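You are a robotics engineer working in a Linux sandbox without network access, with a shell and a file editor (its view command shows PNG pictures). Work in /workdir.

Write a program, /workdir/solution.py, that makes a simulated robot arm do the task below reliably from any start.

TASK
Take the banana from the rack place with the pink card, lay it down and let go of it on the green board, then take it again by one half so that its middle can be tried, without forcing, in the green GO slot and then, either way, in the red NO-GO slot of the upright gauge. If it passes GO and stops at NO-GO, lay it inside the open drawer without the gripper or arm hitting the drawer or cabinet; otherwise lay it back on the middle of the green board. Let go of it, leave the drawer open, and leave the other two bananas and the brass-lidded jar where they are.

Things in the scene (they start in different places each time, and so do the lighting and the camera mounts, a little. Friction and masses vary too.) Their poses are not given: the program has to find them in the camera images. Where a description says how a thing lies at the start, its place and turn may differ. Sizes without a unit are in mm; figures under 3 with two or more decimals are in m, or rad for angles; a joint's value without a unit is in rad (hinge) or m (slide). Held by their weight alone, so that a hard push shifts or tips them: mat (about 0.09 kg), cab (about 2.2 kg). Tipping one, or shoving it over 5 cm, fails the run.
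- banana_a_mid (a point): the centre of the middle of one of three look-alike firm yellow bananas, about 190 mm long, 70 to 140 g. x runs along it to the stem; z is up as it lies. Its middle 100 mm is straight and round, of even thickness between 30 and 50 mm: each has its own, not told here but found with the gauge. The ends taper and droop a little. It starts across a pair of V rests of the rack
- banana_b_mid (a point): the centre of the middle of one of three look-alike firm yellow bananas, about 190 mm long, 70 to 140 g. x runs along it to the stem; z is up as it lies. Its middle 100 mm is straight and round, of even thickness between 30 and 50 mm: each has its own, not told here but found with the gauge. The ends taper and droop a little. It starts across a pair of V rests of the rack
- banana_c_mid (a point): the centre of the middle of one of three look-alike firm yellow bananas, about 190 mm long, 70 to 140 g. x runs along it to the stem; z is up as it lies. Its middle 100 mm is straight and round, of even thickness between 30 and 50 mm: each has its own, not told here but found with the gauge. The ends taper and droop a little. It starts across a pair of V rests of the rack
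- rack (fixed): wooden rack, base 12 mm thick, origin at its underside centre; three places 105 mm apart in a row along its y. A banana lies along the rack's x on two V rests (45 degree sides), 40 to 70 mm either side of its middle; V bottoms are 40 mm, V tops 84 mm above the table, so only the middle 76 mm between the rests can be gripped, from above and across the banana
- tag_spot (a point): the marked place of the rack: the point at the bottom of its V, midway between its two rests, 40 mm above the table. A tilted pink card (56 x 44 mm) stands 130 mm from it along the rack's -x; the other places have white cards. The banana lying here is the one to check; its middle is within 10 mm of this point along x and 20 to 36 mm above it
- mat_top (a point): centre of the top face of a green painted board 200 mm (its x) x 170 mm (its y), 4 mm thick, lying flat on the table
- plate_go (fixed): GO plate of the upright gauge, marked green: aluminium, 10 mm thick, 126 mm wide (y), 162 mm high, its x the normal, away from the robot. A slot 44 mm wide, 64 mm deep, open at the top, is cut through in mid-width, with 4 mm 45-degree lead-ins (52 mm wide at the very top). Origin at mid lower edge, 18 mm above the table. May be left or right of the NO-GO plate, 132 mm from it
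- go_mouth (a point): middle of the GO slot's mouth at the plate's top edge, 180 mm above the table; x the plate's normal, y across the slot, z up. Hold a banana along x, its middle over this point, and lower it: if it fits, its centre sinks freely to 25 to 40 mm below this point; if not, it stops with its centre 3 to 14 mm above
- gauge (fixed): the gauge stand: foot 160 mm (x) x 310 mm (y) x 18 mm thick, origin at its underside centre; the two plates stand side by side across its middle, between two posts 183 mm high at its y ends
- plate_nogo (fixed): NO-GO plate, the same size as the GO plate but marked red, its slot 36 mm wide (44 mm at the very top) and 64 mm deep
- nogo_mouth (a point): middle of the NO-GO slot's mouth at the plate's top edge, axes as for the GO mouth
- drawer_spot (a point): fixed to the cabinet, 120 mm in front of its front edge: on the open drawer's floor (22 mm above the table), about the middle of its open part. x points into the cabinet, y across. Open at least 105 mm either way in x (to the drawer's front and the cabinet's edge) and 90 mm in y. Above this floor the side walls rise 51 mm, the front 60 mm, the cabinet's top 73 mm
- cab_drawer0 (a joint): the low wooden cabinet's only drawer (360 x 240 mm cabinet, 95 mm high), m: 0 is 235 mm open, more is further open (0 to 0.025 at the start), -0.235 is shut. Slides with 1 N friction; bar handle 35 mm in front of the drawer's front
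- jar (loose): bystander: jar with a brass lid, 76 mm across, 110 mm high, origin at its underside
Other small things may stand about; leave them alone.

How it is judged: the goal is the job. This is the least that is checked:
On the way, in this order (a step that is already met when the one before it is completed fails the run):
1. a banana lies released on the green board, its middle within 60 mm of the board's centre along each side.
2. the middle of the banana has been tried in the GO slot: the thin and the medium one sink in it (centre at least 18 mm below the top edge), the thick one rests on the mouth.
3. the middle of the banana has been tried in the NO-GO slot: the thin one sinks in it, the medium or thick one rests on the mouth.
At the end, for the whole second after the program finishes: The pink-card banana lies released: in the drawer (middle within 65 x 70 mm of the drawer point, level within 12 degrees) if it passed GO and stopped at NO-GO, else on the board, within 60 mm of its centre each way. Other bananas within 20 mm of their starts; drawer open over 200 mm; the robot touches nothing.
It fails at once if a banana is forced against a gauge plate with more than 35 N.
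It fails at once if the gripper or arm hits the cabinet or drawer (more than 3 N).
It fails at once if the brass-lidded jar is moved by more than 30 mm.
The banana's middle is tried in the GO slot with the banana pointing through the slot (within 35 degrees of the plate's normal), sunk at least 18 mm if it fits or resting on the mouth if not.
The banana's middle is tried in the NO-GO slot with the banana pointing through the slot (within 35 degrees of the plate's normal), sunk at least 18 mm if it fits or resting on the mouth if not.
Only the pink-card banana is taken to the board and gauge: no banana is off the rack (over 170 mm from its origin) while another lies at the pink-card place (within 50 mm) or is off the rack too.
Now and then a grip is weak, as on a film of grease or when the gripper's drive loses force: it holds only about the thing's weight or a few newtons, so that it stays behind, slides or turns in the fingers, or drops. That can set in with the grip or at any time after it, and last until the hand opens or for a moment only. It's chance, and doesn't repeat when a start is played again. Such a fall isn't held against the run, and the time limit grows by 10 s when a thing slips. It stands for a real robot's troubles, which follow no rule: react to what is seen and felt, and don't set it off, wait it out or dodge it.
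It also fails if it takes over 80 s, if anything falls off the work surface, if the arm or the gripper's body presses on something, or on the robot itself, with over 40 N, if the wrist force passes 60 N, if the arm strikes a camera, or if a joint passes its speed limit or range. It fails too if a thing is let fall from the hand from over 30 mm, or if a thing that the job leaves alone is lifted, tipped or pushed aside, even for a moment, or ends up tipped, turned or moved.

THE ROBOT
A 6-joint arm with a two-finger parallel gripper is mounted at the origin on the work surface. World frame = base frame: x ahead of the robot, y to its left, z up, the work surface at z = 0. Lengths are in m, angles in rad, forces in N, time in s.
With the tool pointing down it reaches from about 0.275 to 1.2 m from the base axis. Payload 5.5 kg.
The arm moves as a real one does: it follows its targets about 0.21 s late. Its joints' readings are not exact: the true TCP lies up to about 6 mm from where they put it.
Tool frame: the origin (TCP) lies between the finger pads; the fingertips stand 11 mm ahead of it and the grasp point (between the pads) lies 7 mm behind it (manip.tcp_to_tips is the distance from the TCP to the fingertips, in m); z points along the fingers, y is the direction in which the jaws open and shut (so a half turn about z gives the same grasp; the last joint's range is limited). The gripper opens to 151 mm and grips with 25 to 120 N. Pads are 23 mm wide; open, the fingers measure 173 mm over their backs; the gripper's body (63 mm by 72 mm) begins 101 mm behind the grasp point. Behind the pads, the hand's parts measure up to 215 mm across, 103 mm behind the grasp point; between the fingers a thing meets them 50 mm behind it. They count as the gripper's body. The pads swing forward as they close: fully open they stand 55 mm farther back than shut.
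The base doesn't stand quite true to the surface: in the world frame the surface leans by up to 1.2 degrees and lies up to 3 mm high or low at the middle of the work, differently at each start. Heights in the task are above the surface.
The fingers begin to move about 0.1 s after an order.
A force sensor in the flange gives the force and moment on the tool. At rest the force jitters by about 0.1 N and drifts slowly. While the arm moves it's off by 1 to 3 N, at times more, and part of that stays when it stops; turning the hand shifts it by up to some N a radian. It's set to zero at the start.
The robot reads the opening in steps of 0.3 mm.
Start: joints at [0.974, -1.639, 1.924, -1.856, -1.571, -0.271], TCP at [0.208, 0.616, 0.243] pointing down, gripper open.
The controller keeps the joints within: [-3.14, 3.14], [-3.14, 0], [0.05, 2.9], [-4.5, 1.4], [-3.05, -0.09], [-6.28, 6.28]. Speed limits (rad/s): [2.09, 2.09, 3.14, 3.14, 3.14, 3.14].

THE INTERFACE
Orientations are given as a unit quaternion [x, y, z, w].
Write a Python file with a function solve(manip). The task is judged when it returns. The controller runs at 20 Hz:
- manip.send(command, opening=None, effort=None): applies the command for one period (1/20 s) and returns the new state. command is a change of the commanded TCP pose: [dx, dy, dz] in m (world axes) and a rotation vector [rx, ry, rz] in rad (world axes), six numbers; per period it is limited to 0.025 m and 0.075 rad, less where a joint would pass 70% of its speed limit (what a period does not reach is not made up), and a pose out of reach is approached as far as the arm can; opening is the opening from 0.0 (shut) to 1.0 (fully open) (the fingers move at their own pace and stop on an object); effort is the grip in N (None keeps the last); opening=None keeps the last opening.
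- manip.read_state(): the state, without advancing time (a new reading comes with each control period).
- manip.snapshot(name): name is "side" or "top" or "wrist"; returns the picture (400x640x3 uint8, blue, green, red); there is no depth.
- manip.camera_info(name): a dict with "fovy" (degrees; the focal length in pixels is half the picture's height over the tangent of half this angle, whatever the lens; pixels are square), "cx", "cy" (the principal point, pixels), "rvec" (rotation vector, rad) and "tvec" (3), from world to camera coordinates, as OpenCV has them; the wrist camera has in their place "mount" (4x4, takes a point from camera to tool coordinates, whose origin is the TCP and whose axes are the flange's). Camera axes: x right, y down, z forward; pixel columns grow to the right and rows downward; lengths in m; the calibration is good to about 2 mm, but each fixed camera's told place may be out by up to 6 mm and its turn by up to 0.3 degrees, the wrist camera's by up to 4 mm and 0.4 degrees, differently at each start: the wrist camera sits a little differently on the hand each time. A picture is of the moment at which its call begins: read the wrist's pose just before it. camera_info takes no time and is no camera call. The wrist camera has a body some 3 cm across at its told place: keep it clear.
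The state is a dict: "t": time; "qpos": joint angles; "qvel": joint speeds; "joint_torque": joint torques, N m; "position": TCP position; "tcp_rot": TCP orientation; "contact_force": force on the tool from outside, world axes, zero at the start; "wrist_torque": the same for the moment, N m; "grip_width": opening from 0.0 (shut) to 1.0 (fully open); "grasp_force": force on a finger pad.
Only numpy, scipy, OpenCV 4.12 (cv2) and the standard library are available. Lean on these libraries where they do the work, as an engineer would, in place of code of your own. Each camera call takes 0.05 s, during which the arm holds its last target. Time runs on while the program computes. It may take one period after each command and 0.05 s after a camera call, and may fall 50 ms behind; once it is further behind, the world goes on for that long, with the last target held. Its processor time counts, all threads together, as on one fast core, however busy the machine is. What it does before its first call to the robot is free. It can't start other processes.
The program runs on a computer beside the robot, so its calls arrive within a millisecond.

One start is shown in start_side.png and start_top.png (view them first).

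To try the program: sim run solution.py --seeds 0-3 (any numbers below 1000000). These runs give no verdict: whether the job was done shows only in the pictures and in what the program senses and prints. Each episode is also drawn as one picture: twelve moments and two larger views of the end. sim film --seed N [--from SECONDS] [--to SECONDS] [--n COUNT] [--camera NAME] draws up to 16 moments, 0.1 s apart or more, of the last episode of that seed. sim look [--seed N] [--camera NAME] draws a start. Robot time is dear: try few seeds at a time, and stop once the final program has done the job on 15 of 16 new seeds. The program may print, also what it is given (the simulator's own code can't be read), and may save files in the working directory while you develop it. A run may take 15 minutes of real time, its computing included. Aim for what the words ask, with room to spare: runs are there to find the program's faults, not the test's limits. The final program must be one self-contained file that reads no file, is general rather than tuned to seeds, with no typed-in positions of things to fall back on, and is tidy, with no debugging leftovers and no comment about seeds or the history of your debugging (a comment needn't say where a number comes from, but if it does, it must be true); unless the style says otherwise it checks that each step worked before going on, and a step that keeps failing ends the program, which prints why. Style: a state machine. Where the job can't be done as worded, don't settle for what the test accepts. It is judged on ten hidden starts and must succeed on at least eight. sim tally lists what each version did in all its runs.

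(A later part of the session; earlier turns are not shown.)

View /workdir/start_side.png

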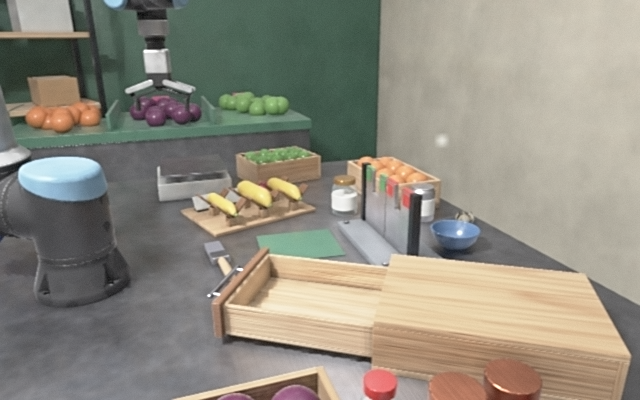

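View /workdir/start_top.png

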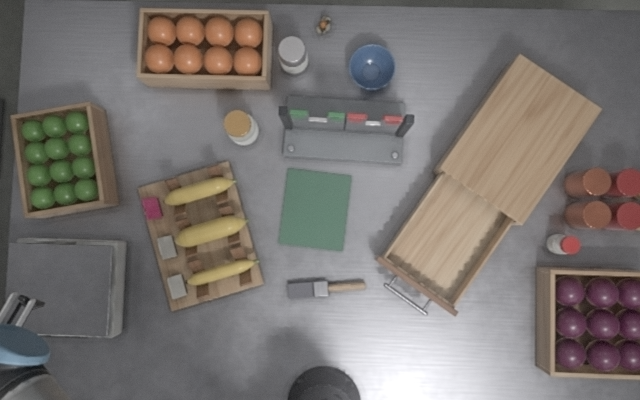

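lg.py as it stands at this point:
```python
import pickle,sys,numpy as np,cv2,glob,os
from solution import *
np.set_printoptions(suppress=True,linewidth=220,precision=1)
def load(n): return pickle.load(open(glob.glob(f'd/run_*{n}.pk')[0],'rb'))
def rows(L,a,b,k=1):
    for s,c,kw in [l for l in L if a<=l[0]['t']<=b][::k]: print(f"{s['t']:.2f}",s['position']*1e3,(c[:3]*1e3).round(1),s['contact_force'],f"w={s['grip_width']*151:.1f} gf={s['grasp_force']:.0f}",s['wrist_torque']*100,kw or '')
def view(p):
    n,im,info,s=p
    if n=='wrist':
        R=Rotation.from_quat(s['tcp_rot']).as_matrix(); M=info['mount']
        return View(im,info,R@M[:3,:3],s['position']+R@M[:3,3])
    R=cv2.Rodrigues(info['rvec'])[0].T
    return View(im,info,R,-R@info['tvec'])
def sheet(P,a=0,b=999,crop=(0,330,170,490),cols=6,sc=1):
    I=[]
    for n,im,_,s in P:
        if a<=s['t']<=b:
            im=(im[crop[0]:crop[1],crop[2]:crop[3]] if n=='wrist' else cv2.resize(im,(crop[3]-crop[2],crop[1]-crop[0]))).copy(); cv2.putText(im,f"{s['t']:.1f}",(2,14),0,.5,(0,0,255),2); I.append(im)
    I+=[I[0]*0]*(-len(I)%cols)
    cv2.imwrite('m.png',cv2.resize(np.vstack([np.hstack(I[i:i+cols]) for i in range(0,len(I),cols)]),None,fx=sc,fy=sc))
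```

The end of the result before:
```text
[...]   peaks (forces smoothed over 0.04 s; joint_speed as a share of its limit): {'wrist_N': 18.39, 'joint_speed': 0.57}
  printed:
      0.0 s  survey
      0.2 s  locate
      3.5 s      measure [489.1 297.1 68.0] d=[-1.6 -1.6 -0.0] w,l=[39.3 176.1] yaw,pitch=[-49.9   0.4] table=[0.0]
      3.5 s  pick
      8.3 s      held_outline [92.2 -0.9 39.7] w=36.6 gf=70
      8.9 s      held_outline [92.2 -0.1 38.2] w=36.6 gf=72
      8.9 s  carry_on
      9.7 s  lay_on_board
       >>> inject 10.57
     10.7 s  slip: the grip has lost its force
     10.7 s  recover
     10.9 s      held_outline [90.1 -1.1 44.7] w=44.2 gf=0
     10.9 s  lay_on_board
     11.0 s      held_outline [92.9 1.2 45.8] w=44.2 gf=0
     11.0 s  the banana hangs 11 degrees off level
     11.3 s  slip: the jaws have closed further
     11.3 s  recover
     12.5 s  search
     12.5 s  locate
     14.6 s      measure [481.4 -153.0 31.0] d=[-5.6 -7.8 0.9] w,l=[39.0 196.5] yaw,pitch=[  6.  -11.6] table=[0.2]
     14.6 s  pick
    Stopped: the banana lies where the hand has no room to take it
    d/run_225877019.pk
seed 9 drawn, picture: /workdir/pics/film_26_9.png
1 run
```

```bash
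cd /workdir; python3 -c "
from lg import *
L,P=load('916707'); rows(L,30,41,5)
L,P=load('979111'); print(); rows(L,29.5,45,5); print(); rows(L,64,75,10)
I=[p[1] for p in P if p[3]['t'] >41.4][:8]; I=[I[0],I[1],I[2],I[4],I[6],I[7]]
L,P=load('877019'); I+=[p[1] for p in P[-3:]]
cv2.imwrite('m.png',np.vstack([np.hstack(I[i:i+3]) for i in (0,3,6)]))"; sim film --seed 3 --from 40 --to 46 --n 12 --camera side
```

View /workdir/m.png

View /workdir/pics/film_25_6.png

```text
30.02 [469.5 -34.6 190. ] [ 0.   0.  -7.3] [ 2.8 -3.7 -0.4] w=36.3 gf=72 [-16.4  -1.6  14.9] 
30.27 [469.6 -34.7 153.3] [ 0.   0.  -7.3] [ 2.9 -3.4  0.4] w=36.3 gf=72 [-18.8  -1.   15.2] 
30.52 [469.3 -34.5 120.3] [0. 0. 0.] [ 1.4 -4.2 -1.4] w=36.3 gf=72 [-16.8  -2.3  13.9] 
30.77 [469.1 -34.5 111.1] [0. 0. 0.] [ 2.3 -4.1 -0.9] w=36.3 gf=72 [-17.   -3.5  15.4] 
31.02 [469.3 -34.5 108.2] [ 0.  0. -2.] [ 1.9 -3.6 -0.1] w=36.3 gf=72 [-16.3  -0.1  13.2] 
31.27 [469.2 -34.5  99.6] [ 0.  0. -2.] [ 2.1 -3.8 -0.7] w=36.3 gf=72 [-17.1  -2.8  14.8] 
31.52 [469.2 -34.5  89.8] [-0.5  0.  -2. ] [ 1.  -4.6 -1. ] w=36.3 gf=72 [-16.8  -0.4  12.7] 
31.77 [467.2 -34.5  79.8] [-0.8  0.  -2. ] [ 1.6 -3.9 -0.9] w=36.3 gf=72 [-16.3  -2.5  13.7] 
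32.02 [463.5 -34.4  69.8] [-0.6  0.  -2. ] [ 1.8 -2.8 -0.1] w=36.3 gf=72 [-16.1  -2.4  13.3] 
32.27 [460.6 -34.7  61.8] [-0.8  0.   1. ] [ 3.2 -3.1  6.5] w=36.3 gf=73 [  12.1 -110.2   18.7] 
32.52 [457.2 -34.7  61.8] [-0.2  0.   0.3] [ 3.4 -3.3  5.4] w=36.3 gf=73 [ -14.  -126.4   12.9] 
32.77 [455.7 -34.6  62.8] [ 0.   0.  -0.4] [ 3.3 -3.7  4.1] w=36.3 gf=73 [ -15.9 -104.7   13.3] 
33.02 [455.3 -34.6  61.7] [0.  0.  0.6] [ 0.8 -3.5  6.5] w=36.3 gf=73 [-13.3 -24.8  14.7] 
33.27 [455.5 -34.7  62.6] [ 0.   0.  -0.4] [ 3.  -3.5  4. ] w=36.3 gf=73 [ -14.8 -108.8   13.4] 
33.52 [455.3 -34.6  62.1] [0.  0.  0.4] [ 1.  -3.6  6.4] w=36.3 gf=73 [-17.1 -22.8  14.8] 
33.77 [455.4 -34.6  62.7] [0. 0. 0.] [ 3.1 -3.4  4.4] w=36.3 gf=73 [ -15.7 -104.3   13.5] 
34.02 [455.3 -34.6  63. ] [ 0.   0.  -0.3] [ 1.9 -3.9  5.3] w=36.3 gf=73 [-19.5 -54.2  14.4] 
34.27 [455.2 -34.6  62.6] [0.  0.  0.3] [ 2.5 -4.1  5.2] w=36.3 gf=73 [-20.1 -59.3  15. ] 
34.52 [455.3 -34.6  63. ] [ 0.   0.  -0.4] [ 2.5 -3.9  4.7] w=36.3 gf=73 [-16.8 -59.9  15. ] 
34.77 [455.2 -34.6  62.2] [0.  0.  0.4] [ 1.3 -3.7  5.7] w=36.3 gf=73 [-15.8 -32.4  14.1] 
35.02 [455.4 -34.6  62.9] [ 0.   0.  -0.6] [ 2.3 -3.8  4.2] w=36.3 gf=73 [-13.5 -79.   13.3] 
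35.27 [455.3 -34.6  61.8] [0.  0.  0.5] [ 0.5 -3.4  6.4] w=36.3 gf=73 [-11.9 -23.8  14. ] 
35.52 [455.4 -34.6  62.7] [ 0.   0.  -0.5] [ 3.1 -3.1  3.7] w=36.3 gf=73 [ -12.8 -105.9   13.1] 
35.77 [455.3 -34.6  61.6] [0.  0.  0.5] [ 0.7 -3.6  6.7] w=36.3 gf=73 [-13.6 -26.   14.1] 
36.02 [455.5 -34.6  62.5] [ 0.   0.  -0.4] [ 3.1 -3.4  4.1] w=36.3 gf=73 [ -11.5 -110.4   13.3] 
36.27 [455.3 -34.6  62.1] [0.  0.  0.3] [ 0.5 -3.7  5.6] w=36.3 gf=73 [-14.  -20.1  12.5] 
36.52 [455.4 -34.6  62.1] [0.  0.  0.1] [ 2.4 -3.6  4.8] w=36.3 gf=73 [-15.1 -93.6  11.6] 
36.77 [455.4 -34.6  62.3] [ 0.   0.  -0.2] [ 1.6 -3.7  5.3] w=36.3 gf=73 [-13.  -41.   15.1] 
37.02 [455.3 -34.6  61.7] [0.  0.  0.3] [ 1.6 -4.   5.7] w=36.3 gf=73 [-14.2 -63.5  14.8] 
37.27 [455.4 -34.7  62.5] [ 0.   0.  -0.6] [ 2.5 -3.9  3.8] w=36.3 gf=73 [-14.2 -97.1  13. ] 
37.52 [455.4 -34.7  61.4] [0.  0.  0.6] [ 0.2 -4.1  6.8] w=36.3 gf=73 [-13.7 -26.5  14.9] 
37.77 [455.5 -34.7  62.6] [ 0.   0.  -0.4] [ 3.  -4.3  3.7] w=36.3 gf=73 [ -15.5 -110.4   13.3] 
38.02 [455.3 -34.6  61.7] [0.  0.  0.4] [ 0.7 -4.   6.5] w=36.3 gf=73 [-16.5 -26.4  15.7] 
38.27 [455.5 -34.7  62.4] [ 0.   0.  -0.3] [ 3.4 -4.2  3.6] w=36.3 gf=73 [ -13.4 -114.6   14.9] 
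38.52 [455.3 -34.6  62. ] [0.  0.  0.2] [ 0.4 -3.7  6.3] w=36.3 gf=73 [-15.2 -22.7  13.3] 
38.77 [455.4 -34.6  62.3] [0.  0.  0.2] [ 3.5 -3.9  4.5] w=36.3 gf=73 [ -16.  -117.4   15.1] 
39.02 [455.4 -34.6  62.6] [ 0.   0.  -0.3] [ 1.  -3.7  5.2] w=36.3 gf=73 [-16.5 -36.4  12.4] 
39.27 [455.3 -34.6  61.9] [0.  0.  0.5] [ 0.6 -3.7  5.7] w=36.3 gf=73 [-16.  -52.   11.5] 
39.52 [455.5 -34.7  62.7] [ 0.   0.  -0.4] [ 2.2 -3.8  4.3] w=36.3 gf=73 [-15.4 -92.3  11.9] 
39.77 [455.3 -34.6  61.9] [0.  0.  0.4] [-0.  -4.   6.2] w=36.3 gf=73 [-15.5 -23.7  12.7] 
40.02 [455.4 -34.7  62.8] [ 0.   0.  -0.4] [ 2.7 -4.2  3.8] w=36.3 gf=73 [ -15.5 -104.4   13.1] 
40.27 [455.3 -34.6  61.9] [0.  0.  0.5] [ 0.4 -3.7  6.8] w=36.3 gf=73 [-14.8 -23.1  12.4] 
40.52 [455.4 -34.6  62.9] [ 0.   0.  -0.4] [ 2.9 -3.5  3.8] w=36.3 gf=73 [ -15.1 -102.5   11.7] 
40.77 [455.3 -34.6  62.1] [0.  0.  0.2] [ 0.7 -4.   5.9] w=36.3 gf=73 [-15.2 -22.6  13.5] 

29.53 [643.2 -48.4 188.2] [ 0.   0.  -0.5] [ 0.4 -1.7 -1.4] w=45.1 gf=72 [-5.4  1.3 -0.9] 
29.78 [643.2 -48.4 186. ] [ 0.   0.  -0.5] [ 0.7 -1.3 -1.4] w=45.1 gf=72 [-5.7  1.7 -0.9] {'opening': 0.32038184085061866}
30.03 [643.2 -48.6 184.6] [-0.  -0.1 -0.1] [ 0.4 -3.3  0.1] w=48.4 gf=2 [-82.3   6.8  -7.1] {'opening': 0.32038184085061866}
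30.28 [643.3 -48.8 184.8] [-0.  -0.  -0.1] [ 0.6 -2.9  0.1] w=48.4 gf=2 [-46.7  -2.   -5.1] {'opening': 0.32038184085061866}
30.53 [643.2 -48.9 184.4] [-0.  -0.  -0.1] [-0.  -2.9 -0.3] w=48.4 gf=2 [-37.8  13.2  -2.8] {'opening': 0.32038184085061866}
30.78 [643.2 -48.9 183.8] [-0.  -0.  -0.1] [-0.3 -2.3  0.2] w=48.4 gf=2 [-32.   25.8  -1.7] {'opening': 0.32038184085061866}
31.03 [643.1 -48.9 183.3] [ 0.   0.  -0.1] [-0.7 -2.1  0.6] w=48.4 gf=2 [-33.3  34.1  -2.8] {'opening': 0.32038184085061866}
31.28 [643.2 -48.9 182.9] [-0.  -0.  -0.1] [-0.8 -2.4  0.3] w=48.4 gf=2 [-38.3  37.8  -2.5] {'opening': 0.32038184085061866}
31.53 [643.2 -49.  182.5] [-0.  -0.  -0.1] [-0.8 -2.3  0.4] w=48.4 gf=2 [-42.9  42.4  -2.4] {'opening': 0.32038184085061866}
31.78 [643.2 -49.  182.1] [-0.  -0.  -0.1] [-0.7 -2.8  0.4] w=48.4 gf=1 [-48.   43.7  -3.4] {'opening': 0.32038184085061866}
32.03 [643.1 -49.  181.6] [-0.  -0.  -0.1] [-0.6 -2.8  0.6] w=48.4 gf=1 [-44.3  42.1  -2.9] {'opening': 0.32038184085061866}
32.28 [643.2 -49.  181.2] [ 0.   0.  -0.1] [-0.9 -2.2  0.1] w=48.4 gf=1 [-37.4  43.2  -3.4] {'opening': 0.32038184085061866}
32.53 [643.2 -49.1 180.8] [-0.  -0.  -0.1] [-1.3 -2.8  0.3] w=48.4 gf=1 [-39.7  42.1  -3.5] {'opening': 0.32038184085061866}
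32.78 [643.2 -49.1 180.3] [-0.  -0.  -0.1] [-1.2 -2.6  0.5] w=48.4 gf=1 [-38.3  40.6  -3. ] {'opening': 0.32038184085061866}
33.03 [643.2 -49.1 179.9] [ 0.   0.  -0.1] [-0.9 -2.4  0.3] w=48.4 gf=1 [-35.1  38.8  -3.3] {'opening': 0.32038184085061866}
33.28 [643.2 -49.2 179.5] [ 0.   0.  -0.1] [-0.6 -2.2  0.4] w=48.4 gf=1 [-36.2  36.9  -2.7] {'opening': 0.32038184085061866}
33.53 [643.2 -49.2 179. ] [-0.  -0.  -0.1] [-0.9 -2.6  0.3] w=48.4 gf=1 [-40.8  38.7  -4.2] {'opening': 0.32038184085061866}
33.78 [643.2 -49.2 178.6] [ 0.   0.  -0.1] [-0.8 -2.4 -0. ] w=48.4 gf=1 [-40.2  38.5  -3.8] {'opening': 0.32038184085061866}
34.03 [643.2 -49.2 178.1] [ 0.   0.  -0.1] [-0.8 -2.4  0. ] w=48.4 gf=1 [-43.7  37.8  -4. ] {'opening': 0.32038184085061866}
34.33 [643.2 -49.2 177.6] [ 0.   0.  -0.1] [-0.4 -2.3  0.1] w=48.4 gf=1 [-45.6  38.1  -4.6] {'opening': 0.32038184085061866}
34.58 [643.2 -49.2 177.2] [ 0.   0.  -0.1] [-0.5 -2.5 -0.1] w=48.4 gf=1 [-47.   34.1  -3.9] {'opening': 0.32038184085061866}
34.83 [643.2 -49.2 176.7] [ 0.   0.  -0.1] [-0.5 -2.5 -0.2] w=48.4 gf=1 [-48.7  37.2  -4. ] {'opening': 0.32038184085061866}
35.08 [643.2 -49.2 176.2] [-0.  -0.  -0.1] [-0.7 -2.6 -0.3] w=48.4 gf=1 [-47.6  35.9  -4.2] {'opening': 0.32038184085061866}
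35.33 [643.2 -49.2 175.7] [-0.  -0.  -0.1] [-0.6 -2.5 -0.1] w=48.4 gf=1 [-42.4  34.6  -4.2] {'opening': 0.32038184085061866}
35.58 [643.2 -49.3 175.2] [ 0.   0.  -0.1] [-0.6 -2.4  0. ] w=48.4 gf=1 [-38.9  31.   -3.9] {'opening': 0.32038184085061866}
35.83 [643.2 -49.3 174.7] [-0.  -0.  -0.1] [ 0.1 -2.6  0.4] w=48.4 gf=1 [-35.5  28.2  -4. ] {'opening': 0.32038184085061866}
36.08 [643.2 -49.3 174.3] [ 0.   0.  -0.1] [-0.1 -2.4  0.1] w=48.4 gf=1 [-33.4  25.9  -3.2] {'opening': 0.32038184085061866}
36.33 [643.2 -49.3 173.9] [ 0.   0.  -0.1] [-0.5 -2.3 -0. ] w=48.4 gf=1 [-31.8  24.9  -4.3] {'opening': 0.32038184085061866}
36.58 [643.2 -49.3 173.3] [ 0.   0.  -0.1] [-0.5 -2.3  0.3] w=48.4 gf=1 [-31.4  23.7  -3.7] {'opening': 0.32038184085061866}
36.83 [643.2 -49.3 172.9] [-0.  -0.  -0.1] [-0.6 -2.4  0.3] w=48.4 gf=1 [-32.6  22.5  -4.6] {'opening': 0.32038184085061866}
37.08 [643.2 -49.3 172.4] [ 0.   0.  -0.1] [-0.3 -2.1  0.3] w=48.4 gf=1 [-31.6  20.5  -4.6] {'opening': 0.32038184085061866}
37.33 [643.2 -49.3 172.1] [ 0.   0.  -0.1] [ 0.  -2.2  0.3] w=48.4 gf=1 [-31.   17.6  -3.6] {'opening': 0.32038184085061866}
37.58 [643.2 -49.3 171.6] [ 0.   0.  -0.1] [ 0.3 -2.1  0.3] w=48.4 gf=1 [-30.   16.1  -3.4] {'opening': 0.32038184085061866}
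37.83 [643.3 -49.3 171.2] [ 0.   0.  -0.1] [ 0.2 -2.5 -0. ] w=48.4 gf=1 [-30.   12.1  -3.5] {'opening': 0.32038184085061866}
38.08 [643.2 -49.3 170.7] [ 0.   0.  -0.1] [-0.1 -2.3  0.1] w=48.4 gf=1 [-29.3  12.5  -3.9] {'opening': 0.32038184085061866}
38.33 [643.3 -49.3 170.3] [-0.  -0.  -0.1] [ 0.1 -2.6  0.1] w=48.4 gf=1 [-30.2   8.3  -4.2] {'opening': 0.32038184085061866}
38.58 [643.2 -49.3 169.8] [-0.  -0.  -0.1] [ 0.2 -2.6  0.2] w=48.4 gf=1 [-25.9   3.4  -3.5] {'opening': 0.32038184085061866}
38.83 [643.2 -49.4 169.4] [ 0.   0.  -0.1] [ 0.3 -2.4  0.2] w=48.4 gf=1 [-21.5   0.6  -3. ] {'opening': 0.32038184085061866}
39.08 [643.3 -49.4 168.9] [ 0.   0.  -0.1] [ 0.4 -2.3  0.4] w=48.4 gf=1 [-20.3  -5.1  -2.8] {'opening': 0.32038184085061866}
39.33 [643.3 -49.4 168.5] [ 0.   0.  -0.1] [ 0.5 -2.1  0.4] w=48.4 gf=1 [-21.   -7.4  -2.6] {'opening': 0.32038184085061866}
39.58 [643.3 -49.4 168.1] [ 0.   0.  -0.1] [ 0.6 -2.   0.7] w=48.4 gf=1 [-20.6  -8.   -2.4] {'opening': 0.32038184085061866}
39.83 [643.3 -49.4 167.7] [ 0.   0.  -0.1] [ 0.5 -2.   0.6] w=48.4 gf=1 [-20.1 -10.1  -2.9] {'opening': 0.32038184085061866}
40.08 [643.3 -49.4 167.4] [ 0.   0.  -0.1] [ 0.6 -2.   0.6] w=48.4 gf=1 [-19.9 -11.5  -2.4] {'opening': 0.32038184085061866}
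40.33 [643.3 -49.4 167. ] [ 0.   0.  -0.1] [ 0.6 -2.3  0.2] w=48.4 gf=1 [-20.9 -11.1  -3.5] {'opening': 0.32038184085061866}
40.58 [643.3 -49.3 166.6] [ 0.   0.  -0.1] [ 0.2 -2.5  0.2] w=48.4 gf=1 [-21.1  -8.2  -3.6] {'opening': 0.32038184085061866}
40.83 [643.3 -49.4 166.2] [ 0.   0.  -0.1] [-0.  -2.   0.5] w=48.4 gf=1 [-19.1  -6.3  -3.2] {'opening': 0.32038184085061866}
41.08 [643.2 -49.4 165.8] [ 0.   0.  -0.1] [-0.  -2.2  0.3] w=48.4 gf=1 [-20.7  -4.1  -3.5] {'opening': 0.32038184085061866}
41.38 [643.2 -49.4 165.4] [0. 0. 0.] [ 0.3 -2.  -0.1] w=48.4 gf=1 [-19.5  -5.2  -2.7] {'opening': 0.32038184085061866}
41.68 [643.  -49.3 166.8] [0. 0. 9.] [-1.3 -2.9 -2.4] w=48.4 gf=0 [-38.2  19.8  -2.6] {'opening': 0.32038184085061866}
41.93 [643.5 -49.4 201.1] [0. 0. 6.] [ 0.6 -2.5  0.1] w=48.4 gf=0 [-7.7 -7.7 -2.5] {'opening': 0.32038184085061866}
42.18 [639.1 -42.8 234.3] [-12.   17.1   0. ] [ 1.8 -4.8 -0.9] w=48.4 gf=0 [-64.5 -34.4  -1.2] {'opening': 0.32038184085061866}
42.43 [607.8   2.2 239.7] [0. 0. 0.] [-0.7 -0.2 -0.7] w=48.4 gf=0 [24.1 19.4 -1.9] {'opening': 0.32038184085061866}
42.68 [596.9  17.  240. ] [0. 0. 0.] [-0.4 -1.2 -0.2] w=48.4 gf=0 [-0.9  3.7 -1.9] {'opening': 0.32038184085061866}
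42.98 [595.5  18.8 240. ] [0. 0. 0.] [ 0.2 -2.1 -0.9] w=48.4 gf=0 [-5.7 -0.  -1.9] {'opening': 0.32038184085061866}
43.23 [595.3  18.9 241.3] [0.  0.  7.2] [ 0.4 -2.  -1.1] w=48.4 gf=0 [-6.1 -0.5 -3.1] {'opening': 0.32038184085061866}
43.48 [595.5  18.9 267.7] [0.  0.  9.5] [ 0.1 -1.7 -1.1] w=48.4 gf=0 [-5.8 -1.7 -0.7] {'opening': 0.32038184085061866}
43.73 [595.9  18.8 312.4] [0.  0.  4.8] [-0.2 -1.5  0.6] w=48.4 gf=0 [-5.  -0.4 -0.9] {'opening': 0.32038184085061866}
43.98 [591.4  19.3 340.2] [-11.1   1.4   0. ] [ 1.5 -2.1  0.1] w=48.4 gf=0 [ -8.  -25.3  -1. ] {'opening': 0.32038184085061866}
44.23 [544.3  25.  345.1] [-16.6   2.1   0. ] [ 1.3 -2.4 -0.6] w=48.4 gf=0 [ -8.3 -19.4  -1. ] {'opening': 0.32038184085061866}
44.48 [472.4  34.2 346.2] [-2.8  0.4  0. ] [-0.1 -1.5 -0.9] w=48.4 gf=0 [-2.5 27.5 -1.7] {'opening': 0.32038184085061866}
44.73 [444.5  38.1 345.4] [0. 0. 0.] [ 0.  -2.2 -0.5] w=48.4 gf=0 [-3.8 11.2 -1.7] {'opening': 0.32038184085061866}

64.03 [493.5  26.5 167.6] [ 0.   0.  -7.1] [ 0.4 -2.4 -1.5] w=45.1 gf=72 [-5.7 -2.6 -1.4] 
64.53 [493.1  26.6 103.6] [0. 0. 0.] [ 0.4 -2.3 -2.3] w=45.1 gf=72 [-6.5 -1.6 -2.4] 
65.03 [493.3  26.6  93.8] [ 0.  0. -2.] [-0.2 -1.9 -1.3] w=46.6 gf=34 [-5.7 -1.8 -1.6] 
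65.53 [493.2  26.6  74.9] [-1.2  0.3 -2. ] [ 0.1 -2.  -1.9] w=46.9 gf=29 [-5.9 -6.4 -1.4] 
66.03 [485.2  28.4  54.8] [-0.7  0.2 -2. ] [-0.2 -2.2 -1.2] w=46.9 gf=29 [-5.7 -3.  -1.9] 
66.53 [480.   29.5  38.3] [-0.3  0.1  0.3] [ 1.5 -2.2  5.6] w=46.9 gf=28 [-26.1 -79.   -1.6] 
67.03 [478.   30.   37.6] [0. 0. 1.] [-1.7 -1.6  9. ] w=46.9 gf=28 [ 3.4 47.9 -1.3] 
67.53 [477.9  30.   37.3] [0. 0. 1.] [-1.6 -1.4  8.1] w=46.9 gf=28 [ 2.3 39.9 -1.5] 
68.03 [477.8  30.1  37. ] [0.  0.  0.5] [-2.  -0.9  9. ] w=46.9 gf=28 [ 4.8 47.4 -0.9] 
68.53 [477.7  30.1  36.7] [ 0.   0.  -0.1] [-1.7 -0.9  7.1] w=46.9 gf=28 [ 3.1 39.8 -1.6] 
69.03 [477.6  30.1  36.4] [ 0.   0.  -0.8] [-1.1 -1.7  5.8] w=46.9 gf=28 [ 1.  33.7 -1.6] 
69.53 [477.6  30.2  36. ] [ 0.   0.  -0.8] [-0.7 -1.8  4.2] w=46.9 gf=28 [-0.8 28.6 -1.5] 
70.03 [477.5  30.1  35.5] [ 0.   0.  -0.8] [-0.7 -1.5  3.4] w=46.9 gf=28 [ 0.4 25.8 -0.4] 
70.53 [477.5  30.1  35.1] [ 0.   0.  -0.8] [-0.6 -1.9  2.3] w=46.9 gf=28 [-1.5 20.9 -1.2] 
71.03 [477.5  30.2  34.6] [ 0.   0.  -0.8] [-0.3 -1.8  1. ] w=46.9 gf=28 [-3.6 18.6 -2.4] 
71.53 [477.6  30.2  34. ] [ 0.   0.  -0.8] [-0.3 -2.   0.7] w=46.9 gf=28 [-10.7  -7.   -2. ] 
72.03 [477.6  30.1  33.5] [ 0.   0.  -0.8] [ 0.1 -1.9  0.2] w=46.9 gf=28 [-12.1 -19.4  -2.2] 
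72.53 [477.6  30.1  33.2] [ 0.   0.  -0.8] [-0.2 -1.5 -0.6] w=46.9 gf=28 [-7.6 -8.9 -1.2] 
73.03 [477.7  30.1  32.4] [ 0.   0.  -0.8] [ 0.6 -2.2 -0.4] w=46.9 gf=28 [-10.9 -18.   -1.5] 
73.53 [477.9  30.   31.1] [ 0.   0.  -0.4] [ 0.6 -2.5  1.8] w=46.9 gf=28 [-17.2 -45.2  -2.4] 
74.03 [477.8  30.   30.4] [ 0.   0.  -0.4] [ 0.8 -2.3  1.6] w=46.9 gf=28 [-17.2 -45.5  -2.3] 
74.53 [477.8  30.1  29.8] [ 0.   0.  -0.2] [ 1.1 -2.4  2.1] w=46.9 gf=28 [-17.6 -45.8  -1.8] 
picture: /workdir/pics/part_0_3.png
```

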